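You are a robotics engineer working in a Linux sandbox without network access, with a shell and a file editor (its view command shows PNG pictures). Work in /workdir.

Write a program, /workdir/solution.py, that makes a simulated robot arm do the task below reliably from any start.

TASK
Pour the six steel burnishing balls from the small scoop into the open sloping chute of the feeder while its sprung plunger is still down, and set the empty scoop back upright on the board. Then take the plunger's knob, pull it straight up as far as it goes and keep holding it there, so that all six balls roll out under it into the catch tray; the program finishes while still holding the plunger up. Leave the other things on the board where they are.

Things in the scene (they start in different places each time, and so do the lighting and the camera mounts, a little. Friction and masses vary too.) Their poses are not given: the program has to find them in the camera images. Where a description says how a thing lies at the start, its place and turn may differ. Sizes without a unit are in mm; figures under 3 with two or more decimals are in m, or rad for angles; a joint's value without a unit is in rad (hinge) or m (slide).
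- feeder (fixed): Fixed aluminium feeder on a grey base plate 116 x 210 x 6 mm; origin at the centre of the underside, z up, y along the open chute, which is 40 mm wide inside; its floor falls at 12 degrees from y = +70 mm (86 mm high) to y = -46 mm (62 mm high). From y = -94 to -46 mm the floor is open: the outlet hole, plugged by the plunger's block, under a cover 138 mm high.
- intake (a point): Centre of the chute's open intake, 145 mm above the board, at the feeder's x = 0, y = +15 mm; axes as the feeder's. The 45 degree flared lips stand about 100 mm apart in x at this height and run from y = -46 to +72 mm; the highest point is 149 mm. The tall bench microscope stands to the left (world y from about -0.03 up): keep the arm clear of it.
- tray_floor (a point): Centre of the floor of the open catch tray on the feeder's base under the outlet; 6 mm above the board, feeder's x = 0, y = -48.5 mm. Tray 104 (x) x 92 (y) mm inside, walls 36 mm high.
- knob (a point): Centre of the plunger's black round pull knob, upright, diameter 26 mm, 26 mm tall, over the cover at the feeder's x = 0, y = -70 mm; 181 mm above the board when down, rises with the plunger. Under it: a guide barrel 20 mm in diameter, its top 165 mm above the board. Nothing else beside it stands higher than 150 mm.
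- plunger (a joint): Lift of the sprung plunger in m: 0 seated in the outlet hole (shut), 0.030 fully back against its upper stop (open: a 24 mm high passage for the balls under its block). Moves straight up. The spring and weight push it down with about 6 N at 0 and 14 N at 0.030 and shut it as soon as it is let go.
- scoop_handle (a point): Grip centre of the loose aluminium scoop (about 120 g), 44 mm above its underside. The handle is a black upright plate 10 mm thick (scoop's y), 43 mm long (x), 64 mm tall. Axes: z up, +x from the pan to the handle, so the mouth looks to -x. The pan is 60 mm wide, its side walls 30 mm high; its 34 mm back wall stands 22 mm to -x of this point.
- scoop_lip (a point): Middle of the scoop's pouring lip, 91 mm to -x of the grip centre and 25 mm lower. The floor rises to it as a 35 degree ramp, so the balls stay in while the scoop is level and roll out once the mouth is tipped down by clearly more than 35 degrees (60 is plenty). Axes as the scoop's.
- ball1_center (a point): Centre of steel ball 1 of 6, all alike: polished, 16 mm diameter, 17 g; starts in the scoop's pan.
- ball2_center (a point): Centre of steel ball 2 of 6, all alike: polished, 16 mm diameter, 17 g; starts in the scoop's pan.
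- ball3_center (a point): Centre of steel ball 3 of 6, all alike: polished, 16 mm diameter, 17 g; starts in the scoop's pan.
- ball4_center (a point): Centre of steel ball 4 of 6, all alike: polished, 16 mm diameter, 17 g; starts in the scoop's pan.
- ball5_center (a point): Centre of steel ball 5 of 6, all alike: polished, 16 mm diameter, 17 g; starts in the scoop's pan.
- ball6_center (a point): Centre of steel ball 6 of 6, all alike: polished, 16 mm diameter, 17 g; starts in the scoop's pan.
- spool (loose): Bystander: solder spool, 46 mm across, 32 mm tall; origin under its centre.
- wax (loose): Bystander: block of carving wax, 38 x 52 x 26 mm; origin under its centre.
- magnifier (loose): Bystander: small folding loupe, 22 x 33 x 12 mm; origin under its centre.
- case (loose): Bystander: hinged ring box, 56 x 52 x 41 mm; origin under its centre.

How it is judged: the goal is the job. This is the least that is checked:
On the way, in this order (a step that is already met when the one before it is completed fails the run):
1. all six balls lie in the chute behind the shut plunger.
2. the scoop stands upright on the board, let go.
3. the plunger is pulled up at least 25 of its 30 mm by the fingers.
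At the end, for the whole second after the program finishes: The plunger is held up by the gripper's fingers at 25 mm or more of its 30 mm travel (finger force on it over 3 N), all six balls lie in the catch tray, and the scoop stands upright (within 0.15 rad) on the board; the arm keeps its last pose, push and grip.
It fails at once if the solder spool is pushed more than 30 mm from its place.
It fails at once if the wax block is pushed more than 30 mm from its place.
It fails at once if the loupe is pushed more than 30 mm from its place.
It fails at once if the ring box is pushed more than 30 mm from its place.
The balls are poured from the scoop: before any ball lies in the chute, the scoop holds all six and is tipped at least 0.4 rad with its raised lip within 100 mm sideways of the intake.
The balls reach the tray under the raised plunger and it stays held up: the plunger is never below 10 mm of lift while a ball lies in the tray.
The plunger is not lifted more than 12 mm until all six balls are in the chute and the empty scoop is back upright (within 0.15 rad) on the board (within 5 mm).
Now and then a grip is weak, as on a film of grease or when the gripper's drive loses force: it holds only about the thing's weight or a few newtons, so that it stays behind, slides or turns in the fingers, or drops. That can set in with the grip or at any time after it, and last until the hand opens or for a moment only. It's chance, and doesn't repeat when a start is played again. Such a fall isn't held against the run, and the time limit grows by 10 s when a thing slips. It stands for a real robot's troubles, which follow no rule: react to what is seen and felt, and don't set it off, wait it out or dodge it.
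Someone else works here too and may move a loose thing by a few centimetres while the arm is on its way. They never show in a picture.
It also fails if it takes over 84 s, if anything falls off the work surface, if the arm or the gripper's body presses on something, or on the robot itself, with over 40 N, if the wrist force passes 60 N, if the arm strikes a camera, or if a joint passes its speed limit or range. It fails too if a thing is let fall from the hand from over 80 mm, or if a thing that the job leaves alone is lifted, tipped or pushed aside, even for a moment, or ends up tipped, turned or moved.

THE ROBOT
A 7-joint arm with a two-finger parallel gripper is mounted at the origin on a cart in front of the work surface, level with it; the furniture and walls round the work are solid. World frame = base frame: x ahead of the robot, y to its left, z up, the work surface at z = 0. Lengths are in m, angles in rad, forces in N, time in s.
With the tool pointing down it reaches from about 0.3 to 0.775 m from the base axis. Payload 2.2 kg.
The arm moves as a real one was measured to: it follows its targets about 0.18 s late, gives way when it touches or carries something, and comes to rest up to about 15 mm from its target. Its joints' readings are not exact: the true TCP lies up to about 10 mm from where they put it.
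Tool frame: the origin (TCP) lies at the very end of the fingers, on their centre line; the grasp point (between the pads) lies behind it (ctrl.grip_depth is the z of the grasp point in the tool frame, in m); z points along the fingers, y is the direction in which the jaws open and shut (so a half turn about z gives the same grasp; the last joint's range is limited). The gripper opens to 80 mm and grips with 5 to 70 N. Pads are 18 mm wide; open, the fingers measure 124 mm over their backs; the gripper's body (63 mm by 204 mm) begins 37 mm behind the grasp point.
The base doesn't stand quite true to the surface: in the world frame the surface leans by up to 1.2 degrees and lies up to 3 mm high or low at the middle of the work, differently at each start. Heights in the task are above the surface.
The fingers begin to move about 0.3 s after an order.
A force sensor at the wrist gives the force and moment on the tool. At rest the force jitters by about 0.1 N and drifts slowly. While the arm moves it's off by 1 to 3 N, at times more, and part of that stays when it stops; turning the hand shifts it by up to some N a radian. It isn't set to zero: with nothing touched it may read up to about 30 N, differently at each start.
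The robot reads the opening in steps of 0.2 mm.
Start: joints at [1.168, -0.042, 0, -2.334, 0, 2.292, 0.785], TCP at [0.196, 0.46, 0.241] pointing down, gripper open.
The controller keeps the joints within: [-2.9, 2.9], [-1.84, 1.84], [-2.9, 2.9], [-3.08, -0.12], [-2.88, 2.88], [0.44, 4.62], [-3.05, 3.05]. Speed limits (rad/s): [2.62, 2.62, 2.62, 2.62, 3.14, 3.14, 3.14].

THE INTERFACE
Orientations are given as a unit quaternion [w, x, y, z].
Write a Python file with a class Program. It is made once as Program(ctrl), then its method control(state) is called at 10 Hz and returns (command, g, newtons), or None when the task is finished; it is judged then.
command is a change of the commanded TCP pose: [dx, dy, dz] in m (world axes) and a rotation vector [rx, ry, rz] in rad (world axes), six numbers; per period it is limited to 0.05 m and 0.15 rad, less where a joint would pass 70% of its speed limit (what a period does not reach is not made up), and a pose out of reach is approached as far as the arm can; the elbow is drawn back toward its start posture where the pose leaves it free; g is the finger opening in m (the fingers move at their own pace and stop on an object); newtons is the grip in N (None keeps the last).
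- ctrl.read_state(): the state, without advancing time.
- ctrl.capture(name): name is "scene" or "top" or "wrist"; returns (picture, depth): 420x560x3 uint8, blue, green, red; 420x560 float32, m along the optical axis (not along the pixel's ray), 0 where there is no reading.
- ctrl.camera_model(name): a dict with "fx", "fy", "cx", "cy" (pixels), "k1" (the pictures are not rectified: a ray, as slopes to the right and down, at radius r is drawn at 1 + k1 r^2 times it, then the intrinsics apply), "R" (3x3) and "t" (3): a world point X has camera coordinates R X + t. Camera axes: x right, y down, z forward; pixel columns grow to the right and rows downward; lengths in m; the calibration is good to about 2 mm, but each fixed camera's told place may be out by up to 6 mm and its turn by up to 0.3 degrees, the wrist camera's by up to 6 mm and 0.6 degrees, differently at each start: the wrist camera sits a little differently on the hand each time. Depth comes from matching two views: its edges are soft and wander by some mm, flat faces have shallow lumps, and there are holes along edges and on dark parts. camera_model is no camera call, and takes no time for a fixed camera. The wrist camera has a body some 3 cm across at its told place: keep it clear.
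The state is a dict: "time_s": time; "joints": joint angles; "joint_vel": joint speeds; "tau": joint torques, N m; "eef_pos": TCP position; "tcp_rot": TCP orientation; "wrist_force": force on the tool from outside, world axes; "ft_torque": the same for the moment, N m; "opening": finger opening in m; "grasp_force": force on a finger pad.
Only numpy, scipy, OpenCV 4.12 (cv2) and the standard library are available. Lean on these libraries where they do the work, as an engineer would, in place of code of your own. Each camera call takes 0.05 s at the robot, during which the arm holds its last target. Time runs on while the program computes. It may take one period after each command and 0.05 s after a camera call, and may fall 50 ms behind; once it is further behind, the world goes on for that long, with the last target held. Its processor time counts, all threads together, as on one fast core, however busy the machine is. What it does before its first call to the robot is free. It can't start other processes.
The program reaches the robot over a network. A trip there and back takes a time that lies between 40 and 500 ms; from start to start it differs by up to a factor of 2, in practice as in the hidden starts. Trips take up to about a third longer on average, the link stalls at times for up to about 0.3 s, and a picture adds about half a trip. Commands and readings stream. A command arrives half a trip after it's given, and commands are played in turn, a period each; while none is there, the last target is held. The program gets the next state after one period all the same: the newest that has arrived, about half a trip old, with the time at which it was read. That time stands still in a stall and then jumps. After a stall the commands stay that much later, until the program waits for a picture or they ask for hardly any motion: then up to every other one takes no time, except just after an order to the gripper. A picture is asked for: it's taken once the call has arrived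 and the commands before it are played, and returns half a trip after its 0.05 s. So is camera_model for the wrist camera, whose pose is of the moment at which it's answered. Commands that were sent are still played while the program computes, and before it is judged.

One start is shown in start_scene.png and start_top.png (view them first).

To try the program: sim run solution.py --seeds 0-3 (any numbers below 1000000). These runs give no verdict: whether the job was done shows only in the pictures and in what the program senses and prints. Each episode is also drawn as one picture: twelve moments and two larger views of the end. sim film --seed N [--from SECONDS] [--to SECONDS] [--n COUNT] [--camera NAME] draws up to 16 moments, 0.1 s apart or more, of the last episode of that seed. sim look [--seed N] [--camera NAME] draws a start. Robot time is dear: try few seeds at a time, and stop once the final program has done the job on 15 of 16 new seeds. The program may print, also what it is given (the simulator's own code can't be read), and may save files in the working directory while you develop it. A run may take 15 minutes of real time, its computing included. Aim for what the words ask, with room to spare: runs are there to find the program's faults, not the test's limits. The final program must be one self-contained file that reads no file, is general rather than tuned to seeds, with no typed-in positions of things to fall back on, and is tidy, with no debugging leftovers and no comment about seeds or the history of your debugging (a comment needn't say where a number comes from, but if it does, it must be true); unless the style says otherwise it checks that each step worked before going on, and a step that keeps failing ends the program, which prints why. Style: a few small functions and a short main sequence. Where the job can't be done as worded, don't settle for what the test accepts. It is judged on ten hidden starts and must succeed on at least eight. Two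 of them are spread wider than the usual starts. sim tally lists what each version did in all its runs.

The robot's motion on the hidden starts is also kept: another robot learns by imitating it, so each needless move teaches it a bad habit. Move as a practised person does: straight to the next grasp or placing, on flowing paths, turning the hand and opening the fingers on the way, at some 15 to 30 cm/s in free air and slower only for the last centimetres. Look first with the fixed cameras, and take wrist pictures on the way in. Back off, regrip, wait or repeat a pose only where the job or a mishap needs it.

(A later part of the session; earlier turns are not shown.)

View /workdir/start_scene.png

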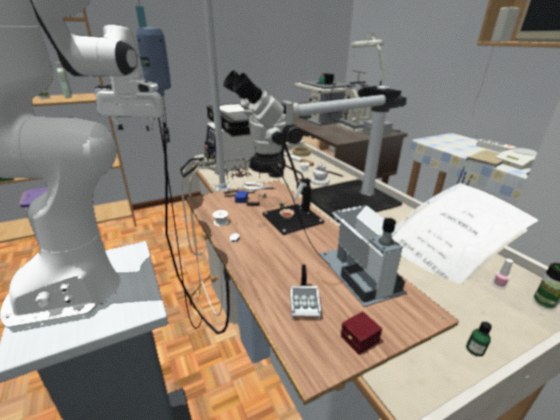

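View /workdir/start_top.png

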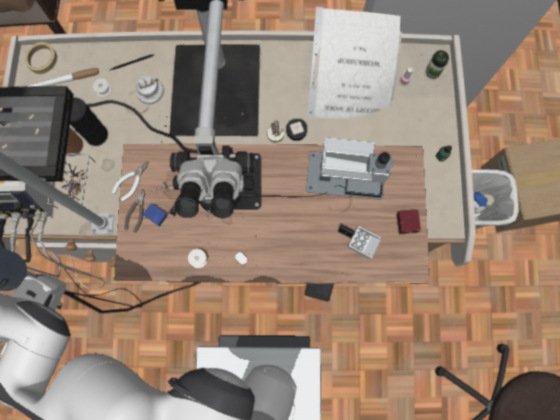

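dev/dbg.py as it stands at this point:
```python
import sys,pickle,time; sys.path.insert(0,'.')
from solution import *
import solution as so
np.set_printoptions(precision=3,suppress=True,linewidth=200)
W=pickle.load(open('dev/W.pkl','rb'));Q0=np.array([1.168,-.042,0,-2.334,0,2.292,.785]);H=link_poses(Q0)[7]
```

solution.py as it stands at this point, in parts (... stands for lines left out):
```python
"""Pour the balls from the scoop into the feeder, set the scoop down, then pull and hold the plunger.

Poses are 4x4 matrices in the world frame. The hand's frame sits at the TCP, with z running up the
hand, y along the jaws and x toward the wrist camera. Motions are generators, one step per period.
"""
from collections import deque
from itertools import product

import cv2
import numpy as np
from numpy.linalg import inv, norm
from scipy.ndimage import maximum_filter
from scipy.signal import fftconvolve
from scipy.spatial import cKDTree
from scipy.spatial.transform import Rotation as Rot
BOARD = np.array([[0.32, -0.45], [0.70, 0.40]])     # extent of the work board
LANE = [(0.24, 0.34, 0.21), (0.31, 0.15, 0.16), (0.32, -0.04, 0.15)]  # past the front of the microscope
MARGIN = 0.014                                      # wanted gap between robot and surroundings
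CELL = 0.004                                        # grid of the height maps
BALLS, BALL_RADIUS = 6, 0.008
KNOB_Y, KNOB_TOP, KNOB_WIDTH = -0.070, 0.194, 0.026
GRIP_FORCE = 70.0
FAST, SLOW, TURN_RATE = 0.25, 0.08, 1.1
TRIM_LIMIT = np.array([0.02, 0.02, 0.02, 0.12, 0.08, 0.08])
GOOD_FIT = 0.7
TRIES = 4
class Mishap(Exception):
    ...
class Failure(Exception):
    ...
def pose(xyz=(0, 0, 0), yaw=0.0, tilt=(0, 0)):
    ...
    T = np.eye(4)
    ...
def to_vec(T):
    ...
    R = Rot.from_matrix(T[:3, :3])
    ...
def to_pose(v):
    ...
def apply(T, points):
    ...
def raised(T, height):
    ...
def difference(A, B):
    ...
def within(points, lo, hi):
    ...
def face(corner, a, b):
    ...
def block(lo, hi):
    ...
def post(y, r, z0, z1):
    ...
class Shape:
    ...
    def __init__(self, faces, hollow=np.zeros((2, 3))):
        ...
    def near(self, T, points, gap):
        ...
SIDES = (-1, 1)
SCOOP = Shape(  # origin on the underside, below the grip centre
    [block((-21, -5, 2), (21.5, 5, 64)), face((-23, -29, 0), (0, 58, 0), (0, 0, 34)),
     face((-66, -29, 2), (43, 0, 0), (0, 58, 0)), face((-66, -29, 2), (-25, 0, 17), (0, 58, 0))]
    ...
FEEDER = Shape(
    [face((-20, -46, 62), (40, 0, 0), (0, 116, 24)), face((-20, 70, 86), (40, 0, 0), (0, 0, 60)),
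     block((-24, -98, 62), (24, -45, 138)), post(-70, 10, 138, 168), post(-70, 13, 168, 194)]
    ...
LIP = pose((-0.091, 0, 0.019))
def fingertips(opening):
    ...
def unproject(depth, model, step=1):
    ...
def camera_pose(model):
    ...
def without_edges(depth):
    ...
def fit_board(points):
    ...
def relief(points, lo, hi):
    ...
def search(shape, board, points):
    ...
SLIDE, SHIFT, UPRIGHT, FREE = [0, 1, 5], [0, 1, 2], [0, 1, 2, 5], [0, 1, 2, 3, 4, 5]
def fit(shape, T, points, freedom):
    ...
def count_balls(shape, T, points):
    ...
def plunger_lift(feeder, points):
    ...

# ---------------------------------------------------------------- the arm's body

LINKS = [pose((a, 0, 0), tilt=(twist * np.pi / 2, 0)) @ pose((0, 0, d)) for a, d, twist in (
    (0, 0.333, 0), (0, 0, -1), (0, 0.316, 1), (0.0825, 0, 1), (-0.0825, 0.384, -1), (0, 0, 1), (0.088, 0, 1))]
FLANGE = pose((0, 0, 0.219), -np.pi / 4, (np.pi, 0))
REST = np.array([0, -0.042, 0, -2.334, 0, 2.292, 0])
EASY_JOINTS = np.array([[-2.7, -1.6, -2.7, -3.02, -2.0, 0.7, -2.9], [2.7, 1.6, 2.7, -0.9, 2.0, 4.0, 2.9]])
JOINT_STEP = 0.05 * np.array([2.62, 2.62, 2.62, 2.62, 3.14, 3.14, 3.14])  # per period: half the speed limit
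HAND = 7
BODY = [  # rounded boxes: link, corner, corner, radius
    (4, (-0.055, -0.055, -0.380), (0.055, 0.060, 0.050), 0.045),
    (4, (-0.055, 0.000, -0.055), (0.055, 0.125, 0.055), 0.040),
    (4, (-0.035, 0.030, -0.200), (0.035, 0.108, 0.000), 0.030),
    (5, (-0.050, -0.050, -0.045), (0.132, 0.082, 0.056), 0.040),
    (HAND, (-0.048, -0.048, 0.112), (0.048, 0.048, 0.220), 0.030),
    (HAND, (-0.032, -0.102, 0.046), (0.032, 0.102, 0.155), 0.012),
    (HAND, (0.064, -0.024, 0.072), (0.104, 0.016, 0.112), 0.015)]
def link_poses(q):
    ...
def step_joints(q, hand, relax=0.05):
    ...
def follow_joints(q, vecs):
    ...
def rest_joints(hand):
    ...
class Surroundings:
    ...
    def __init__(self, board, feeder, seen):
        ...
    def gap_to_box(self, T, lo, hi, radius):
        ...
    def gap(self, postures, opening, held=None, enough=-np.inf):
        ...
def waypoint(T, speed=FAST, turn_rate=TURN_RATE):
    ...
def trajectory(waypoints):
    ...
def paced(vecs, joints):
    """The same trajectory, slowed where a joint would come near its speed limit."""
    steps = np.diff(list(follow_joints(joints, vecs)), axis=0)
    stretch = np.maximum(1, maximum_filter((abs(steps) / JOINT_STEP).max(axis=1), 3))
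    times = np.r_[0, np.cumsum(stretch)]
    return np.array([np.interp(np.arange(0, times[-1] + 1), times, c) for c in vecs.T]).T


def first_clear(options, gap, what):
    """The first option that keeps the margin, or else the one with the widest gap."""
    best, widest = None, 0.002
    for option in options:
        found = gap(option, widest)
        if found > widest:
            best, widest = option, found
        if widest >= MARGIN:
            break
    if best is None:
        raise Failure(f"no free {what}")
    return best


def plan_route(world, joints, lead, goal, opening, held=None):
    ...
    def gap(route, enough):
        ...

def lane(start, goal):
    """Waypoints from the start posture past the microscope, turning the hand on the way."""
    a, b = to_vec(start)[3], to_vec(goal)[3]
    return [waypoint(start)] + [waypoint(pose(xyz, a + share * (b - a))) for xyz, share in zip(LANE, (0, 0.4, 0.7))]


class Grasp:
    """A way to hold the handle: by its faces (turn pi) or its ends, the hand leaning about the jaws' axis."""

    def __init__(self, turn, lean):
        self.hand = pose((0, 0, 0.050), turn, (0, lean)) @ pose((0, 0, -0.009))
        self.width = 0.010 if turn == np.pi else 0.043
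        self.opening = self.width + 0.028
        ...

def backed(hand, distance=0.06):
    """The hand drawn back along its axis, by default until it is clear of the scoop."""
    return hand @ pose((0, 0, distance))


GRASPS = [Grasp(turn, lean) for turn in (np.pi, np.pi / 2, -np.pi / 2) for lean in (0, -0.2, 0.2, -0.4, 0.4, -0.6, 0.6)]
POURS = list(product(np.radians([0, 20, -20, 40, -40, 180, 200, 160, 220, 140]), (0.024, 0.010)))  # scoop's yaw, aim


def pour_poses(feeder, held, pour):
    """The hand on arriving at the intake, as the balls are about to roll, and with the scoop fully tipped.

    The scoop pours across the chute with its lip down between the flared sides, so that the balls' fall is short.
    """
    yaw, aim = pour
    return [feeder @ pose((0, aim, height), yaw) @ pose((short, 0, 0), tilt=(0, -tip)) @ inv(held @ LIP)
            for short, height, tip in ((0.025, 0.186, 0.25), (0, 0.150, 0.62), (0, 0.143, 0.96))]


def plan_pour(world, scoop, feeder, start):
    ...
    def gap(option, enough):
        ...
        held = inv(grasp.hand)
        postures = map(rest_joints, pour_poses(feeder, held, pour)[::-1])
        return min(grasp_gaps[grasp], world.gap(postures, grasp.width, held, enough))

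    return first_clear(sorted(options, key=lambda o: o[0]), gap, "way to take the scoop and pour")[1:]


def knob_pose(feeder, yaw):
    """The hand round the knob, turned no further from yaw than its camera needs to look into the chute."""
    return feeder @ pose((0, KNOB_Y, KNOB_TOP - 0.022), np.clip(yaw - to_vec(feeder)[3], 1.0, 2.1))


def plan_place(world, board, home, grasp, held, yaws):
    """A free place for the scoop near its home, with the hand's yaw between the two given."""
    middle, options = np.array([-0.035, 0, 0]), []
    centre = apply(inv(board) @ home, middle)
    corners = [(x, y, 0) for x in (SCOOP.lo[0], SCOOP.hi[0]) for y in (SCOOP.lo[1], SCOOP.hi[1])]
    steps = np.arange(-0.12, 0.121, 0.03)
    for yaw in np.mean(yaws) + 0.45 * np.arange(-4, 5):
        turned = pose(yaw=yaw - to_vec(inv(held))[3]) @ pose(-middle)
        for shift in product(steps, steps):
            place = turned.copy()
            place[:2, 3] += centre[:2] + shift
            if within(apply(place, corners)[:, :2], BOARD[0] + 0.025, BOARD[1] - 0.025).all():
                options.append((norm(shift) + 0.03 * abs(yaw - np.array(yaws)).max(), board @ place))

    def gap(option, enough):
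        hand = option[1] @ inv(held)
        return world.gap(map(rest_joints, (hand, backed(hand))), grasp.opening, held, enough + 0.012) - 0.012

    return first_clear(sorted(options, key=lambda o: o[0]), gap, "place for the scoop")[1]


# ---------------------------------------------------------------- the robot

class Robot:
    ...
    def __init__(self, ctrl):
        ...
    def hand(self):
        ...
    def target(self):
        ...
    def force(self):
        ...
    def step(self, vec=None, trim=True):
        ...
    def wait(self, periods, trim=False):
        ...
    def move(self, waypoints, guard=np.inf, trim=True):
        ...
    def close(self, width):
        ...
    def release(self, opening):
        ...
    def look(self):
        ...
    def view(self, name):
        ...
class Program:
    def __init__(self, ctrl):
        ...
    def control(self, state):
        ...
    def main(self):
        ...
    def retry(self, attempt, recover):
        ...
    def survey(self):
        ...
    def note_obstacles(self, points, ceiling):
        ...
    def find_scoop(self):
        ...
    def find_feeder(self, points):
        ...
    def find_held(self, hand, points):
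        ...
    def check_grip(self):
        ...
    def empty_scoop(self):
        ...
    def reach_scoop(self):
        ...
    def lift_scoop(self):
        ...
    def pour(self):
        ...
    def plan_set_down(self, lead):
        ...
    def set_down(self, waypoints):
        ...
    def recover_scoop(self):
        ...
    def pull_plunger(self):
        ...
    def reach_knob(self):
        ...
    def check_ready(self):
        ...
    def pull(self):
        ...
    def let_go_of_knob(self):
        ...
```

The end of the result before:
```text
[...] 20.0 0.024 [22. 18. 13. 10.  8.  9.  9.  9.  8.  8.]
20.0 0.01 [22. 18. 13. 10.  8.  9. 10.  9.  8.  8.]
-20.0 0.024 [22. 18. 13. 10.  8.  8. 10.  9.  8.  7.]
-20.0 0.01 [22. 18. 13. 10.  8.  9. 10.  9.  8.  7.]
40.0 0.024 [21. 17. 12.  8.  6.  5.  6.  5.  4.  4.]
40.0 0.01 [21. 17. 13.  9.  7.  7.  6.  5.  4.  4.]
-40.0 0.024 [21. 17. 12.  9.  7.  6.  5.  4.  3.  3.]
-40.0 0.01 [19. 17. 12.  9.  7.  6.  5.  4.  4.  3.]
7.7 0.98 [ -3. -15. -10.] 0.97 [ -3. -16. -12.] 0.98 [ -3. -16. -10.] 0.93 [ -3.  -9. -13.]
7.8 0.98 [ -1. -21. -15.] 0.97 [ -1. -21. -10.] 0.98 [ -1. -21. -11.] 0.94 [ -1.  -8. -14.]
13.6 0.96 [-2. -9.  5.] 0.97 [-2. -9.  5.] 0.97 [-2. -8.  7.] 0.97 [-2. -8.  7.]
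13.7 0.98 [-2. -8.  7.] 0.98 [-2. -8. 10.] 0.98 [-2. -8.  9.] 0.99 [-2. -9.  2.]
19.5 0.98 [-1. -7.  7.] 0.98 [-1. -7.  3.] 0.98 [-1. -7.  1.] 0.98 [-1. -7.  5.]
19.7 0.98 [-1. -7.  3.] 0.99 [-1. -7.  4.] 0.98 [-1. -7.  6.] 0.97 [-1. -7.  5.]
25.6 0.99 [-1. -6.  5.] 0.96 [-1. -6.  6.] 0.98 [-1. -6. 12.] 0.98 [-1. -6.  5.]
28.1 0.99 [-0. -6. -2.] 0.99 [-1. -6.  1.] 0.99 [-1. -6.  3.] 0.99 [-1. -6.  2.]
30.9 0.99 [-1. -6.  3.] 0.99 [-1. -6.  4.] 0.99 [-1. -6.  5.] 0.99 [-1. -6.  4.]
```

```bash
cd /workdir; cat > dev/ed.py <<'E'
s=open('/workdir/solution.py').read()
def rep(a,b,new):
    global s
    i=s.index(a);j=s.index(b,i) if b else len(s);s=s[:i]+new+s[j:]
def sub(a,b):
    global s
    assert a in s,a
    s=s.replace(a,b)
def save(): open('/workdir/solution.py','w').write(s)
E
cat > dev/e1.py <<'E'
from ed import *
rep('def first_clear','def lane','''def clearest(options, gap, wanted=MARGIN, floor=0.002):
    """(Gap, option) of the first option with the wanted gap, or else of the widest; no option if all are below floor."""
    widest, best = floor, None
    for option in options:
        found = gap(option, widest)
        if found > widest:
            widest, best = found, option
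        if widest >= wanted:
            break
    return widest, best


def plan_route(world, joints, lead, tail, opening, held=None, floor=0.002):
    """(Gap, waypoints) of the quickest clear link from lead to tail, bent above its lower end."""
    *_, joints = follow_joints(joints, trajectory(lead)[:-2])
    order = 1 if lead[-1][2] < tail[0][2] else -1
    low, high = (lead[-1][:6], tail[0][:6])[::order]
    links = []
    for lift, shift, share, over in product((0.02, 0.07, 0.13, 0.19), ((0, 0), (-0.06, 0.01), (-0.03, -0.07)),
                                            (0, 0.3, 0.7), (0, 0.045)):
        bend = low + np.r_[shift, lift, share * (high - low)[3:]]
        crest = [high + np.r_[0.3 * (bend - high)[:2], over, 0.3 * (bend - high)[3:]]] if over else []
        links.append([np.r_[v, FAST, TURN_RATE] for v in [bend, *crest][::order]])

    def gap(link, enough):
        return world.gap(follow_joints(joints, trajectory([lead[-1], *link, *tail])[1:]), opening, held, enough)

    links.sort(key=lambda link: len(trajectory([lead[-1], *link, tail[0]])))
    return clearest(links, gap, MARGIN - 0.002, floor)


''')
rep('def lane','class Grasp','''def lead_in(start, goal):
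    """First waypoints toward the scoop: from the start posture they pass the microscope, turning the hand."""
    a, b = to_vec(start)[3], to_vec(goal)[3]
    lane = zip(LANE, (0, 0.4, 0.7)) if start[1, 3] > LANE[0][1] else ()
    return [waypoint(start)] + [waypoint(pose(xyz, a + share * (b - a))) for xyz, share in lane]


''')
sub("np.radians([0, 20, -20, 40, -40, 180, 200, 160, 220, 140])","np.radians([0, 20, -20, 180, 200, 160])")
rep('def pour_poses','def knob_pose','''def pour_waypoints(feeder, held, pour):
    """Arriving at the intake, the balls about to roll, and the scoop fully tipped.

    The scoop pours across the chute with its lip down between the flared sides, so that the balls' fall is short.
    """
    yaw, aim = pour
    return [waypoint(feeder @ pose((0, aim, height), yaw) @ pose((short, 0, 0), tilt=(0, -tip)) @ inv(held @ LIP), *pace)
            for short, height, tip, pace in ((0.025, 0.186, 0.25, (0.18, 0.9)), (0, 0.150, 0.62, (0.12, 0.7)),
                                             (0, 0.143, 0.96, (SLOW, 0.45)))]


def plan_reach(world, joints, start, scoop, grasp):
    """(Gap, waypoints) from start to just above the handle; the gap also covers going on down to it."""
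    hand = scoop @ grasp.hand
    lead = lead_in(start, hand)
    tail = [waypoint(backed(hand, 0.062), 0.18), waypoint(backed(hand, 0.045), 0.06), waypoint(hand, 0.05)]
    gap, link = plan_route(world, joints, lead, tail, grasp.opening)
    return gap, link and lead + link + tail[:2]


def plan_pour(world, joints, start, scoop, feeder):
    """The grasp and the pour that keep clear of everything with the least leaning and turning.

    Returns the grasp, the pour, the way to the handle and the way on to the intake. Where the scoop
    stands too cramped for any grasp that can also pour, the pour and the way on are None.
    """
    def still_gap(hands, *holding):
        postures = [rest_joints(hand) for hand in hands]
        return world.gap(postures, *holding) if abs(postures[0][6]) < 2.75 else -np.inf

    standing = {g: still_gap((scoop @ g.hand, backed(scoop @ g.hand)), g.opening) for g in GRASPS}
    reach = cache(lambda grasp: plan_reach(world, joints, start, scoop, grasp))
    carry = {}

    def cost(option):
        grasp, (yaw, aim) = option
        taking, pouring = (to_vec(T @ grasp.hand)[3] for T in (scoop, feeder @ pose(yaw=yaw)))
        return grasp.cost + abs(pouring - taking) + 0.3 * abs(taking - to_vec(start)[3]) + 30 * abs(aim - POURS[0][1])

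    def gap(option, enough):
        grasp, pour = option
        hand, held = scoop @ grasp.hand, inv(grasp.hand)
        tail = pour_waypoints(feeder, held, pour)
        if standing[grasp] <= enough or still_gap([to_pose(w[:6]) for w in tail], grasp.width, held) <= enough:
            return enough
        least = min(standing[grasp], reach(grasp)[0])
        if least <= enough:
            return enough
        lead = [waypoint(hand), waypoint(raised(hand, TEST_LIFT))]
        found, carry[option] = plan_route(world, rest_joints(hand), lead, tail, grasp.width, held, enough)
        return min(least, found)

    _, option = clearest(sorted(product(GRASPS, POURS), key=cost), gap, MARGIN - 0.002, floor=0.007)
    if option:
        return *option, reach(option[0])[1], carry[option]
    _, grasp = clearest(sorted(GRASPS, key=lambda g: -standing[g])[:4], lambda g, _: min(standing[g], reach(g)[0]))
    if grasp is None:
        raise Failure("there is no room to take the scoop")
    return grasp, None, reach(grasp)[1], None


''')
sub("from itertools import product","from functools import cache\nfrom itertools import product")
sub("TRIES = 4\n","TEST_LIFT = 0.022\nTRIES = 5\n")
sub("-2.0, 0.7, -2.9], [2.7, 1.6, 2.7, -0.9, 2.0, 4.0, 2.9]","-2.0, 0.7, -2.97], [2.7, 1.6, 2.7, -0.9, 2.0, 4.0, 2.97]")
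sub('''    return first_clear(sorted(options, key=lambda o: o[0]), gap, "place for the scoop")[1]''','''    _, option = clearest(sorted(options, key=lambda o: o[0]), gap)
    if option is None:
        raise Failure("there is no free place for the scoop")
    return option[1]''')
sub("to_vec(feeder)[3], 1.0, 2.1)","to_vec(feeder)[3], 1.4, 1.75)")
save()
E
python3 dev/e1.py
cat > dev/off2.py <<'E'
from dbg import *
for i in (map(int,sys.argv[1:]) if sys.argv[1:] else range(40)):
    B,F,S,ob=W[i];w=Surroundings(B,F,ob);t=[time.process_time()];q=Q0
    print(i,to_vec(S)[[0,1,3]],end=' ')
    def run(wp,o,h=None):
        global q
        r=trajectory(wp);n=len(r);r=paced(r,q);Q=list(follow_joints(q,r));q=Q[-1];print(n,len(r),np.round(w.gap(Q,o,h)*1e3),end=' | ')
    def rt(lead,tail,o,h=None):
        _,l=plan_route(w,q,lead,tail,o,h);t.append(time.process_time())
        if l is None:raise Failure('noroute')
        run(lead+l+tail,o,h)
    try:
        g,p,r1,r2=plan_pour(w,Q0,H,S,F);t.append(time.process_time());held=inv(g.hand);h=S@g.hand
        print('G',to_vec(g.hand)[[3,5]],p and (int(np.degrees(p[0]).round()),p[1]),end=' ')
        run(r1+[waypoint(h,.04)],g.opening)
        if p is None:print(np.diff(t).round(1));continue
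        pp=pour_waypoints(F,held,p)
        run([waypoint(h),waypoint(raised(h,.022),.02)]+r2+pp,g.width,held)
        y=pp[0][3];Pl=plan_place(w,B,S,g,held,(y,to_vec(knob_pose(F,y))[3]));t.append(time.process_time());h=Pl@g.hand
        rt([np.r_[x[:6],.25,1.1] for x in pp[::-1]],[waypoint(raised(h,.025)),waypoint(h)],g.width,held)
        rt([waypoint(h),waypoint(backed(h))],[waypoint(backed(knob_pose(F,to_vec(h)[3]),.045))],g.opening)
        print(np.diff(t).round(1))
    except Failure as e:print(e)
E
export OMP_NUM_THREADS=1 OPENBLAS_NUM_THREADS=1; python3 dev/off2.py
```

```text
0 [ 0.369 -0.229  2.052] G [-1.571  0.   ] (180, 0.024) 48 48 35.0 | 40 40 19.0 | 20 22 19.0 | 17 17 13.0 | [0.3 0.2 0.1 0.1]
1 [ 0.358 -0.244  2.716] G [-1.571  0.   ] (200, 0.024) 48 48 23.0 | 40 40 15.0 | 21 22 15.0 | 19 19 23.0 | [0.4 0.2 0.1 0.1]
2 [ 0.503 -0.125  0.703] G [1.571 0.2  ] (20, 0.024) 60 60 8.0 | 45 48 10.0 | 26 34 15.0 | 19 19 23.0 | [2.1 0.3 0.2 0.1]
3 [ 0.482 -0.24  -0.745] G [3.142 0.   ] (-20, 0.024) 50 51 18.0 | 44 44 14.0 | 26 28 14.0 | 19 19 18.0 | [0.5 0.2 0.2 0.1]
4 [ 0.436 -0.172 -1.571] G [3.142 0.   ] (-20, 0.024) 47 47 25.0 | 46 46 14.0 | 28 30 11.0 | 16 16 13.0 | [0.3 0.2 0.2 0.1]
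5 [ 0.406 -0.199 -1.736] G [-1.571  0.   ] (180, 0.024) 57 57 29.0 | 40 41 19.0 | 23 24 19.0 | 17 17 17.0 | [1.4 0.2 0.1 0.1]
6 [ 0.426 -0.334 -1.754] G [3.142 0.   ] (-20, 0.024) 52 52 18.0 | 45 45 15.0 | 26 28 15.0 | 19 19 15.0 | [0.3 0.2 0.2 0.1]
7 [ 0.449 -0.205  0.237] G [1.571 0.   ] (20, 0.024) 48 48 20.0 | 44 44 13.0 | 26 30 15.0 | 17 17 14.0 | [0.3 0.2 0.1 0.1]
8 [ 0.429 -0.258  0.855] G [-1.571  0.   ] (20, 0.024) 50 50 29.0 | 46 47 13.0 | 28 35 15.0 | 19 19 23.0 | [2.8 0.2 0.1 0.1]
9 [ 0.385 -0.25  -1.83 ] G [3.142 0.   ] (-20, 0.024) 49 49 22.0 | 46 46 15.0 | 27 29 14.0 | 18 18 23.0 | [0.3 0.2 0.1 0.1]
10 [ 0.406 -0.154  2.772] G [-1.571  0.   ] (200, 0.01) 46 46 33.0 | 41 41 13.0 | 23 24 15.0 | 17 17 12.0 | [0.4 0.2 0.1 0.1]
11 [ 0.401 -0.282 -2.068] G [3.142 0.   ] (180, 0.024) 50 50 34.0 | 40 40 19.0 | 22 24 14.0 | 17 17 14.0 | [0.3 0.2 0.1 0.1]
12 [ 0.476 -0.301 -0.317] G [ 1.571 -0.4  ] (0, 0.024) 53 55 15.0 | 48 48 12.0 | 30 34 19.0 | 14 14 9.0 | [2.  0.2 0.3 0.1]
13 [ 0.498 -0.063  0.858] G [3.142 0.6  ] None 57 57 13.0 | [2.9]
14 [ 0.497 -0.224  1.321] G [1.571 0.   ] (20, 0.024) 50 52 28.0 | 44 44 15.0 | 25 30 15.0 | 20 20 23.0 | [0.4 0.2 0.1 0.1]
15 [ 0.39  -0.194  2.807] G [-1.571  0.   ] (200, 0.024) 47 47 24.0 | 41 41 15.0 | 23 24 15.0 | 18 18 16.0 | [0.3 0.2 0.1 0.1]
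16 [ 0.428 -0.18  -1.425] G [3.142 0.   ] (-20, 0.024) 47 47 14.0 | 46 46 15.0 | 26 30 15.0 | 17 17 13.0 | [0.4 0.2 0.2 0.1]
17 [ 0.442 -0.129  2.358] G [-1.571  0.   ] (20, 0.024) 46 46 14.0 | 49 49 15.0 | 29 33 15.0 | 20 20 15.0 | [0.6 0.2 0.1 0.1]
18 [ 0.518 -0.33   1.455] G [3.142 0.   ] (200, 0.01) 57 57 27.0 | 46 46 14.0 | 26 28 15.0 | 16 16 18.0 | [0.6 0.2 0.1 0.1]
19 [ 0.443 -0.084 -1.456] G [ 1.571 -0.4  ] (-20, 0.024) 45 67 -inf | 46 54 -inf | noroute
20 [ 0.468 -0.179  1.507] G [1.571 0.   ] (0, 0.024) 48 50 23.0 | 44 50 -inf | 28 41 -inf | 21 21 -inf | [0.4 0.3 0.1 0.1]
21 [ 0.472 -0.157  3.194] G [-1.571  0.2  ] (200, 0.024) 47 47 26.0 | 40 40 15.0 | 22 22 15.0 | 18 18 18.0 | [0.5 0.2 0.1 0.1]
22 [ 0.42  -0.197  0.625] G [-1.571  0.   ] (20, 0.01) 47 47 27.0 | 45 45 15.0 | 28 33 14.0 | 19 19 23.0 | [4.9 0.2 0.  0.1]
23 [ 0.449 -0.12   0.951] G [-1.571 -0.4  ] (160, 0.024) 46 55 21.0 | 45 48 -inf | noroute
24 [ 0.458 -0.191  0.066] G [ 3.142 -0.2  ] (-20, 0.024) 49 51 10.0 | 45 46 -inf | 28 32 15.0 | 17 17 15.0 | [3.3 0.2 0.1 0.1]
25 [ 0.449 -0.199  0.224] G [1.571 0.4  ] (20, 0.024) 48 48 18.0 | 48 48 12.0 | 27 29 14.0 | 17 19 12.0 | [5.2 0.2 0.1 0.1]
26 [ 0.456 -0.282 -0.731] G [-1.571  0.   ] (-20, 0.01) 57 57 23.0 | 46 46 8.0 | 35 37 6.0 | 17 17 23.0 | [6.3 0.2 0.1 0.1]
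27 [ 0.515 -0.079  2.579] G [-1.571 -0.6  ] (20, 0.024) 48 57 19.0 | 53 58 -3.0 | noroute
28 [ 0.414 -0.26  -1.877] G [ 3.142 -0.2  ] (200, 0.024) 50 51 26.0 | 40 40 16.0 | 20 22 10.0 | 18 18 14.0 | [0.5 0.2 0.  0.1]
29 [ 0.38  -0.218  1.326] G [-1.571  0.   ] (20, 0.024) 47 47 30.0 | 45 45 16.0 | 27 32 16.0 | 18 18 23.0 | [0.3 0.2 0.1 0.1]
30 [ 0.46  -0.169  0.917] G [1.571 0.2  ] (0, 0.01) 47 48 17.0 | 49 50 -0.0 | 26 30 2.0 | 16 16 18.0 | [1.3 0.2 0.1 0.1]
31 [ 0.474 -0.303 -0.951] G [ 1.571 -0.4  ] (-20, 0.024) 52 54 20.0 | 45 45 15.0 | 27 32 15.0 | 17 17 23.0 | [0.4 0.3 0.1 0.1]
32 [ 0.424 -0.19   2.519] G [-1.571  0.2  ] (200, 0.024) 47 47 27.0 | 41 41 15.0 | 22 23 15.0 | 18 18 16.0 | [0.5 0.2 0.1 0.1]
33 [ 0.498 -0.398 -1.52 ] G [3.142 0.   ] (180, 0.01) 56 56 29.0 | 45 45 19.0 | 28 30 13.0 | 15 15 12.0 | [2.5 0.2 0.1 0.1]
34 [ 0.367 -0.334 -2.752] G [3.142 0.   ] (180, 0.024) 52 52 26.0 | 41 41 19.0 | 22 24 14.0 | 17 17 14.0 | [0.3 0.2 0.1 0.1]
35 [ 0.386 -0.248  3.228] G [-1.571  0.   ] (180, 0.024) 49 49 32.0 | 39 39 19.0 | 21 23 19.0 | 17 17 23.0 | [0.4 0.2 0.1 0.1]
36 [ 0.392 -0.19   1.689] G [-1.571  0.   ] (20, 0.024) 47 47 37.0 | 45 45 15.0 | 27 29 15.0 | 19 19 23.0 | [0.3 0.2 0.1 0.1]
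37 [ 0.364 -0.243 -2.764] G [-1.571  0.   ] (200, 0.01) 48 48 31.0 | 40 40 8.0 | 22 23 11.0 | 18 18 23.0 | [0.4 0.1 0.1 0.1]
38 [ 0.43  -0.308 -0.727] G [-1.571  0.   ] (-20, 0.024) 58 58 30.0 | 47 47 15.0 | 35 37 15.0 | 17 17 23.0 | [3.1 0.1 0.  0.1]
39 [ 0.374 -0.208  3.124] G [-1.571  0.   ] (200, 0.024) 47 47 30.0 | 39 39 15.0 | 21 22 15.0 | 17 17 12.0 | [0.2 0.1 0.  0. ]
```

```bash
cd /workdir; sed "s/q=Q\[-1\];/q=Q[-1];print();print(np.array(Q)[::4].round(2));/" dev/off2.py > dev/off3.py; export OMP_NUM_THREADS=1 OPENBLAS_NUM_THREADS=1; python3 dev/off3.py 20 23 19 27 | cut -c1-100 | awk 'NR<175'
```

```text
20 [ 0.468 -0.179  1.507] G [1.571 0.   ] (0, 0.024) 
[[ 1.16 -0.05 -0.   -2.35 -0.    2.3   0.78]
 [ 1.1  -0.17 -0.07 -2.54 -0.02  2.37  0.67]
 [ 1.02 -0.28 -0.19 -2.73 -0.08  2.45  0.31]
 [ 0.91 -0.34 -0.36 -2.85 -0.2   2.52 -0.21]
 [ 0.75 -0.4  -0.52 -2.93 -0.35  2.55 -0.73]
 [ 0.55 -0.45 -0.66 -2.95 -0.49  2.54 -1.25]
 [ 0.55 -0.26 -0.84 -2.81 -0.39  2.6  -1.77]
 [ 0.63  0.05 -0.93 -2.6   0.06  2.63 -2.35]
 [ 0.39  0.28 -0.71 -2.41  0.35  2.61 -2.82]
 [ 0.25  0.34 -0.57 -2.4   0.39  2.67 -2.93]
 [ 0.17  0.37 -0.48 -2.39  0.39  2.71 -2.93]
 [ 0.09  0.4  -0.4  -2.39  0.39  2.75 -2.93]
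 [ 0.03  0.42 -0.34 -2.38  0.37  2.78 -2.92]]
48 50 23.0 | 
[[ 0.01  0.42 -0.32 -2.38  0.35  2.78 -2.9 ]
 [-0.02  0.4  -0.3  -2.39  0.3   2.77 -2.87]
 [-0.04  0.37 -0.29 -2.4   0.26  2.76 -2.84]
 [-0.05  0.3  -0.29 -2.4   0.21  2.7  -2.75]
 [-0.03  0.08 -0.35 -2.39  0.14  2.48 -2.39]
 [-0.04  0.13 -0.31 -2.16  0.21  2.35 -2.  ]
 [-0.04  0.27 -0.29 -1.89  0.26  2.31 -1.59]
 [-0.04  0.44 -0.26 -1.76  0.28  2.43 -1.3 ]
 [-0.16  0.35 -0.1  -2.01  0.5   2.83 -1.49]
 [-0.49  0.32  0.3  -2.11  1.    3.07 -2.02]
 [-0.74  0.35  0.6  -2.07  1.48  3.16 -2.54]
 [-0.7   0.32  0.52 -2.02  1.98  3.08 -3.04]
 [-0.57  0.27  0.33 -2.07  2.23  2.94 -3.26]]
44 50 -inf | 
[[-0.54  0.27  0.31 -2.06  2.18  2.96 -3.2 ]
 [-0.5   0.3   0.3  -2.04  1.89  3.03 -2.9 ]
 [-0.45  0.31  0.27 -2.07  1.43  3.07 -2.43]
 [-0.3   0.31  0.09 -2.1   0.93  3.01 -1.91]
 [-0.15  0.34 -0.11 -2.03  0.55  2.84 -1.53]
 [-0.1   0.42 -0.2  -1.8   0.27  2.46 -1.36]
 [-0.21  0.28 -0.11 -2.    0.24  2.4  -1.79]
 [-0.29  0.12 -0.08 -2.23  0.18  2.39 -2.23]
 [-0.32  0.07 -0.07 -2.41  0.09  2.48 -2.63]
 [-0.34  0.29 -0.04 -2.44  0.03  2.74 -2.94]
 [-0.34  0.38 -0.03 -2.43  0.01  2.82 -2.98]]
28 41 -inf | 
[[-0.34  0.36 -0.03 -2.43  0.01  2.81 -2.98]
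 [-0.32  0.2  -0.05 -2.45  0.01  2.67 -2.85]
 [-0.28  0.16 -0.1  -2.4   0.02  2.57 -2.43]
 [-0.27  0.16 -0.14 -2.16  0.03  2.33 -2.04]
 [-0.28  0.28 -0.17 -1.89  0.05  2.18 -1.65]
 [-0.29  0.4  -0.17 -1.79  0.07  2.2  -1.47]]
21 21 -inf | [0.4 0.3 0.1 0.1]
23 [ 0.449 -0.12   0.951] G [-1.571 -0.4  ] (160, 0.024) 
[[ 1.16 -0.05 -0.   -2.35 -0.    2.3   0.78]
 [ 1.1  -0.17 -0.07 -2.54 -0.02  2.37  0.67]
 [ 0.98 -0.28 -0.14 -2.73 -0.06  2.45  0.69]
 [ 0.78 -0.33 -0.21 -2.85 -0.12  2.53  0.83]
 [ 0.55 -0.37 -0.27 -2.93 -0.18  2.57  0.91]
 [ 0.29 -0.39 -0.34 -2.97 -0.25  2.58  0.93]
 [ 0.09 -0.22 -0.33 -2.92 -0.28  2.86  1.09]
 [-0.12 -0.09 -0.17 -2.87 -0.51  3.04  1.42]
 [-0.29  0.02 -0.1  -2.75 -1.1   3.08  2.02]
 [-0.27  0.12 -0.13 -2.63 -1.49  3.07  2.47]
 [-0.28  0.22 -0.11 -2.54 -1.73  3.07  2.74]
 [-0.33  0.28 -0.07 -2.48 -1.84  3.06  2.84]
 [-0.39  0.34 -0.   -2.44 -1.92  3.04  2.92]
 [-0.45  0.38  0.06 -2.41 -1.96  3.02  2.95]]
46 55 21.0 | 
[[-0.49  0.38  0.09 -2.41 -1.96  3.01  2.93]
 [-0.51  0.36  0.12 -2.43 -1.91  3.01  2.88]
 [-0.53  0.33  0.13 -2.44 -1.86  3.01  2.83]
 [-0.56  0.31  0.14 -2.44 -1.89  3.06  2.77]
 [-0.7   0.35  0.19 -2.35 -2.15  3.31  2.58]
 [-0.32  0.31 -0.2  -2.17 -2.34  3.74  2.52]
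 [-0.22  0.34 -0.24 -1.88 -2.53  4.16  2.44]
 [-0.18  0.51 -0.23 -1.69 -2.58  4.36  2.22]
 [-0.15  0.8  -0.28 -1.33 -2.55  4.66  2.26]
 [-0.16  1.12 -0.36 -0.87 -2.43  4.99  2.41]
 [-0.13  1.38 -0.69 -0.52 -2.05  5.27  2.5 ]
 [-0.2   1.51 -1.11 -0.21 -1.43  5.45  2.78]]
45 48 -inf | noroute
19 [ 0.443 -0.084 -1.456] G [ 1.571 -0.4  ] (-20, 0.024) 
[[ 1.16 -0.05 -0.   -2.35 -0.    2.3   0.78]
 [ 1.1  -0.17 -0.07 -2.54 -0.02  2.37  0.67]
 [ 0.98 -0.28 -0.15 -2.73 -0.07  2.45  0.62]
 [ 0.81 -0.33 -0.24 -2.85 -0.13  2.53  0.62]
 [ 0.59 -0.37 -0.32 -2.93 -0.21  2.57  0.58]
 [ 0.34 -0.4  -0.41 -2.97 -0.29  2.58  0.49]
 [ 0.29 -0.25 -0.53 -2.93 -0.15  2.84  0.37]
 [ 0.38 -0.17 -0.61 -2.91  0.07  2.98  0.24]
 [ 0.53 -0.12 -0.71 -2.89  0.32  3.05  0.08]
 [ 0.83 -0.07 -0.93 -2.84  0.72  3.09 -0.22]
 [ 0.95  0.04 -0.98 -2.75  1.25  3.04 -0.63]
 [ 0.83  0.1  -0.85 -2.69  1.46  3.01 -0.8 ]
 [ 0.73  0.14 -0.75 -2.65  1.61  2.99 -0.92]
 [ 0.64  0.27 -0.68 -2.57  1.84  2.92 -1.11]
 [ 0.6   0.33 -0.63 -2.53  1.91  2.9  -1.16]
 [ 0.56  0.39 -0.59 -2.49  1.96  2.88 -1.2 ]
 [ 0.54  0.43 -0.56 -2.47  2.    2.86 -1.23]]
45 67 -inf | 
[[ 0.52  0.43 -0.55 -2.47  2.    2.87 -1.23]
 [ 0.5   0.4  -0.53 -2.47  1.98  2.89 -1.22]
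 [ 0.49  0.37 -0.51 -2.48  1.94  2.91 -1.19]
 [ 0.46  0.28 -0.49 -2.52  1.8   2.96 -1.08]
 [ 0.44  0.1  -0.46 -2.63  1.39  3.04 -0.71]
 [ 0.38 -0.05 -0.46 -2.73  0.83  3.05 -0.24]
 [ 0.22 -0.13 -0.39 -2.73  0.48  2.98 -0.02]
 [ 0.2  -0.04 -0.47 -2.46  0.5   2.74 -0.4 ]
 [ 0.09  0.15 -0.46 -2.14  0.65  2.52 -0.87]
 [-0.08  0.34 -0.34 -1.96  0.79  2.48 -1.23]
 [-0.17  0.26 -0.16 -2.13  1.12  2.79 -1.64]
 [-0.26  0.22 -0.02 -2.18  1.7   2.92 -2.26]
 [-0.22  0.18 -0.07 -2.2   2.24  2.88 -2.85]
 [-0.19  0.15 -0.13 -2.24  2.46  2.8  -3.1 ]]
46 54 -inf | noroute
27 [ 0.515 -0.079  2.579] G [-1.571 -0.6  ] (20, 0.024) 
[[ 1.16 -0.05 -0.   -2.35 -0.    2.3   0.78]
 [ 1.1  -0.17 -0.07 -2.54 -0.02  2.37  0.67]
 [ 1.   -0.28 -0.16 -2.73 -0.07  2.45  0.53]
 [ 0.84 -0.34 -0.27 -2.85 -0.15  2.52  0.37]
 [ 0.64 -0.38 -0.38 -2.93 -0.25  2.57  0.18]
 [ 0.4  -0.41 -0.48 -2.96 -0.35  2.57 -0.03]
 [ 0.43 -0.27 -0.7  -2.88 -0.12  2.71 -0.4 ]
 [ 0.66 -0.14 -0.9  -2.79  0.36  2.75 -0.82]
 [ 0.71  0.05 -0.94 -2.65  0.87  2.63 -1.26]
 [ 0.51  0.21 -0.8  -2.51  1.14  2.47 -1.49]
 [ 0.29  0.39 -0.62 -2.34  1.33  2.31 -1.63]
 [ 0.19  0.42 -0.49 -2.31  1.36  2.34 -1.65]
 [ 0.11  0.44 -0.39 -2.3   1.38  2.38 -1.66]
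 [ 0.04  0.46 -0.29 -2.28  1.39  2.42 -1.67]
 [-0.02  0.47 -0.22 -2.27  1.38  2.45 -1.67]]
48 57 19.0 | 
[[-0.04  0.47 -0.21 -2.27  1.37  2.46 -1.67]
 [-0.09  0.44 -0.16 -2.28  1.34  2.48 -1.65]
 [-0.13  0.42 -0.11 -2.29  1.31  2.49 -1.63]
 [-0.17  0.35 -0.09 -2.33  1.28  2.51 -1.55]
 [-0.18  0.08 -0.11 -2.46  1.19  2.59 -1.16]
 [-0.21 -0.12 -0.11 -2.52  1.    2.69 -0.64]
 [-0.21 -0.01 -0.05 -2.4   0.89  2.9  -0.14]
 [-0.19  0.09 -0.07 -2.33  0.58  3.01  0.39]
 [-0.03  0.17 -0.27 -2.24  0.16  3.03  1.  ]
 [ 0.18  0.31 -0.51 -2.09 -0.07  2.97  1.51]
 [ 0.29  0.57 -0.67 -1.85 -0.07  2.86  1.93]
 [ 0.24  0.56 -0.63 -1.95 -0.03  3.09  2.05]
 [ 0.06  0.51 -0.46 -2.1  -0.02  3.42  2.06]
 [-0.11  0.5  -0.31 -2.16 -0.06  3.62  2.11]
 [-0.22  0.52 -0.22 -2.19 -0.1   3.79  2.17]]
53 58 -3.0 | noroute
```

```bash
cd /workdir; cat > dev/e2.py <<'E'
from ed import *
sub("-2.0, 0.7, -2.97], [2.7, 1.6, 2.7, -0.9, 2.0, 4.0, 2.97]","-1.6, 0.7, -2.95], [2.7, 1.6, 2.7, -0.9, 1.6, 4.1, 2.95]")
sub("np.radians([0, 20, -20, 180, 200, 160])","np.radians([0, -17, 17, -34, 180, 163, 197, 214, 146])")
sub('''    yaw, aim = pour
    return [waypoint(feeder @ pose((0, aim, height), yaw)''','''    yaw, aim = pour
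    middle = feeder @ pose((0, aim, 0.008 * abs(np.sin(yaw))), yaw)
    return [waypoint(middle''')
sub("middle @ pose((short, 0, 0),","middle @ pose((short, 0, height),")
sub("(0, 0.150, 0.62","(0, 0.149, 0.62");sub("(0, 0.143, 0.96","(0, 0.142, 0.96")
sub('''        return world.gap(postures, *holding) if abs(postures[0][6]) < 2.75 else -np.inf

    standing = {g: still_gap((scoop @ g.hand, backed(scoop @ g.hand)), g.opening) for g in GRASPS}
''','''        return world.gap(postures, *holding) if (np.abs(postures)[:, [4, 6]] < (1.0, 2.65)).all() else -np.inf

    standing = {g: still_gap((scoop @ g.hand, backed(scoop @ g.hand)), g.opening) for g in GRASPS}
''')
sub('''    _, grasp = clearest(sorted(GRASPS, key=lambda g: -standing[g])[:4], lambda g, _: min(standing[g], reach(g)[0]))
''','''    roomy = [g for g in GRASPS if world.gap([rest_joints(scoop @ g.hand)], g.opening) > 0.002]
    _, grasp = clearest(sorted(roomy, key=lambda g: g.cost), lambda g, _: reach(g)[0])
''')
save()
E
python3 dev/e2.py;export OMP_NUM_THREADS=1 OPENBLAS_NUM_THREADS=1; for k in 0 1 2 3; do python3 dev/off2.py $(seq $((k*10)) $((k*10+9))) > dev/o$k.txt & done; wait; cat dev/o?.txt
```

```text
0 [ 0.369 -0.229  2.052] G [-1.571  0.   ] (180, 0.024) 48 48 35.0 | 40 40 18.0 | 20 22 19.0 | 17 17 13.0 | [0.3 0.1 0.1 0.1]
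1 [ 0.358 -0.244  2.716] G [-1.571  0.   ] (197, 0.024) 48 48 23.0 | 40 40 13.0 | 21 22 17.0 | 19 19 23.0 | [0.4 0.1 0.1 0.1]
2 [ 0.503 -0.125  0.703] G [1.571 0.2  ] (17, 0.024) 60 60 8.0 | 46 48 10.0 | 26 33 13.0 | 19 19 23.0 | [2.1 0.3 0.2 0.1]
3 [ 0.482 -0.24  -0.745] G [3.142 0.   ] (-34, 0.024) 50 51 18.0 | 44 44 14.0 | 25 29 14.0 | 18 18 18.0 | [0.4 0.2 0.2 0.1]
4 [ 0.436 -0.172 -1.571] G [3.142 0.   ] (-17, 0.024) 47 47 25.0 | 46 46 16.0 | 27 29 11.0 | 16 16 13.0 | [0.4 0.2 0.1 0.1]
5 [ 0.406 -0.199 -1.736] G [ 1.571 -0.4  ] (163, 0.01) 47 63 12.0 | 46 67 -inf | 23 29 -15.0 | 26 54 23.0 | [4.3 0.2 0.1 0.1]
6 [ 0.426 -0.334 -1.754] G [3.142 0.   ] (-34, 0.024) 52 52 18.0 | 44 44 14.0 | 27 33 14.0 | 18 18 14.0 | [0.3 0.2 0.2 0.1]
7 [ 0.449 -0.205  0.237] G [1.571 0.   ] (0, 0.024) 48 48 20.0 | 45 50 13.0 | 27 37 14.0 | 18 18 18.0 | [0.2 0.1 0.1 0.1]
8 [ 0.429 -0.258  0.855] G [1.571 0.2  ] (0, 0.01) 49 50 37.0 | 46 46 5.0 | 28 30 1.0 | 17 17 23.0 | [5.5 0.1 0.1 0.1]
9 [ 0.385 -0.25  -1.83 ] G [3.142 0.   ] (214, 0.024) 49 49 22.0 | 39 40 9.0 | 20 21 11.0 | 17 17 15.0 | [0.2 0.1 0.  0.1]
10 [ 0.406 -0.154  2.772] G [-1.571  0.   ] (197, 0.024) 46 46 33.0 | 40 40 11.0 | 22 23 15.0 | 17 17 12.0 | [0.3 0.1 0.1 0. ]
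11 [ 0.401 -0.282 -2.068] G [3.142 0.   ] (197, 0.024) 50 50 34.0 | 38 38 12.0 | 20 21 13.0 | 16 16 14.0 | [0.3 0.1 0.  0.1]
12 [ 0.476 -0.301 -0.317] G [-1.571 -0.2  ] (180, 0.024) 56 56 18.0 | 59 60 16.0 | 24 25 14.0 | 15 15 14.0 | [8.2 0.2 0.1 0.1]
13 [ 0.498 -0.063  0.858] G [3.142 0.6  ] None 57 57 13.0 | [0.6]
14 [ 0.497 -0.224  1.321] G [1.571 0.   ] (0, 0.024) 50 52 28.0 | 44 48 18.0 | 26 35 19.0 | 17 17 19.0 | [0.2 0.3 0.1 0.1]
15 [ 0.39  -0.194  2.807] G [-1.571  0.   ] (197, 0.024) 47 47 24.0 | 41 41 17.0 | 22 23 12.0 | 18 18 16.0 | [0.3 0.1 0.1 0.1]
16 [ 0.428 -0.18  -1.425] G [3.142 0.   ] (-34, 0.024) 47 47 14.0 | 46 46 13.0 | 27 29 14.0 | 17 17 12.0 | [0.5 0.2 0.2 0.1]
17 [ 0.442 -0.129  2.358] G [-1.571  0.2  ] (214, 0.024) 46 46 14.0 | 43 43 14.0 | 24 24 14.0 | 19 19 17.0 | [0.7 0.1 0.1 0. ]
18 [ 0.518 -0.33   1.455] G [3.142 0.   ] (197, 0.024) 57 57 27.0 | 46 46 12.0 | 26 28 16.0 | 16 16 18.0 | [2.9 0.1 0.1 0.1]
19 [ 0.443 -0.084 -1.456] G [ 1.571 -0.4  ] (-34, 0.024) 45 67 -inf | 46 59 -inf | 31 67 -inf | 19 29 23.0 | [4.8 0.2 0.6 0.1]
20 [ 0.468 -0.179  1.507] G [1.571 0.   ] (0, 0.024) 49 51 23.0 | 44 50 -inf | 26 39 -inf | 17 17 18.0 | [0.4 0.4 0.1 0.1]
21 [ 0.472 -0.157  3.194] G [-1.571  0.   ] (214, 0.024) 51 51 12.0 | 42 42 14.0 | 23 23 15.0 | 18 18 16.0 | [0.8 0.2 0.1 0.1]
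22 [ 0.42  -0.197  0.625] G [-1.571 -0.2  ] (146, 0.024) 47 47 32.0 | 46 48 14.0 | 22 24 14.0 | 19 19 23.0 | [12.7  0.1  0.   0.1]
23 [ 0.449 -0.12   0.951] G [-1.571 -0.4  ] (146, 0.024) 48 53 21.0 | 43 68 14.0 | 22 23 14.0 | 17 17 23.0 | [0.6 0.2 0.1 0.1]
24 [ 0.458 -0.191  0.066] G [ 3.142 -0.2  ] None 50 51 10.0 | [3.7]
25 [ 0.449 -0.199  0.224] G [1.571 0.4  ] (17, 0.024) 48 48 18.0 | 48 48 12.0 | 27 28 15.0 | 17 19 12.0 | [3.9 0.1 0.1 0. ]
26 [ 0.456 -0.282 -0.731] G [-1.571  0.   ] (163, 0.024) 57 57 23.0 | 61 61 13.0 | 23 26 15.0 | 17 17 23.0 | [13.8  0.1  0.1  0.1]
27 [ 0.515 -0.079  2.579] G [1.571 0.6  ] None 55 55 18.0 | [1.5]
28 [ 0.414 -0.26  -1.877] G [ 3.142 -0.2  ] (197, 0.024) 50 51 26.0 | 40 40 17.0 | 20 22 12.0 | 18 18 14.0 | [0.4 0.1 0.  0.1]
29 [ 0.38  -0.218  1.326] G [-1.571  0.   ] (0, 0.024) 47 47 30.0 | 46 55 -inf | 29 42 -inf | 18 18 23.0 | [0.3 0.1 0.  0.1]
30 [ 0.46  -0.169  0.917] G [1.571 0.2  ] (0, 0.01) 47 48 17.0 | 49 50 -0.0 | 26 30 2.0 | 16 16 18.0 | [1.3 0.2 0.1 0.1]
31 [ 0.474 -0.303 -0.951] G [ 1.571 -0.4  ] (-34, 0.024) 52 54 20.0 | 45 49 -inf | 27 36 -inf | 18 18 23.0 | [0.4 0.4 0.1 0.1]
32 [ 0.424 -0.19   2.519] G [-1.571  0.   ] (214, 0.024) 47 47 27.0 | 41 41 15.0 | 22 23 10.0 | 17 17 13.0 | [0.4 0.1 0.1 0.1]
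33 [ 0.498 -0.398 -1.52 ] G [3.142 0.   ] (180, 0.01) 56 56 29.0 | 45 45 18.0 | 28 30 13.0 | 15 15 12.0 | [2.8 0.2 0.1 0.1]
34 [ 0.367 -0.334 -2.752] G [3.142 0.   ] (180, 0.024) 52 52 26.0 | 41 41 18.0 | 22 24 14.0 | 17 17 14.0 | [0.4 0.2 0.1 0.1]
35 [ 0.386 -0.248  3.228] G [-1.571  0.   ] (180, 0.024) 49 49 32.0 | 39 39 18.0 | 21 23 19.0 | 17 17 23.0 | [0.3 0.1 0.  0.1]
36 [ 0.392 -0.19   1.689] G [-1.571  0.   ] (180, 0.024) 47 47 37.0 | 42 42 18.0 | 24 26 19.0 | 19 19 23.0 | [0.2 0.1 0.  0.1]
37 [ 0.364 -0.243 -2.764] G [-1.571  0.   ] (197, 0.024) 48 48 31.0 | 40 40 10.0 | 20 22 9.0 | 18 18 23.0 | [0.2 0.1 0.  0. ]
38 [ 0.43  -0.308 -0.727] G [-1.571  0.   ] (-17, 0.024) 58 58 30.0 | 45 45 12.0 | 35 37 16.0 | 17 17 23.0 | [2.8 0.2 0.1 0.1]
39 [ 0.374 -0.208  3.124] G [-1.571  0.   ] (197, 0.024) 47 47 30.0 | 39 39 16.0 | 21 22 16.0 | 17 17 12.0 | [0.3 0.1 0.  0. ]
```

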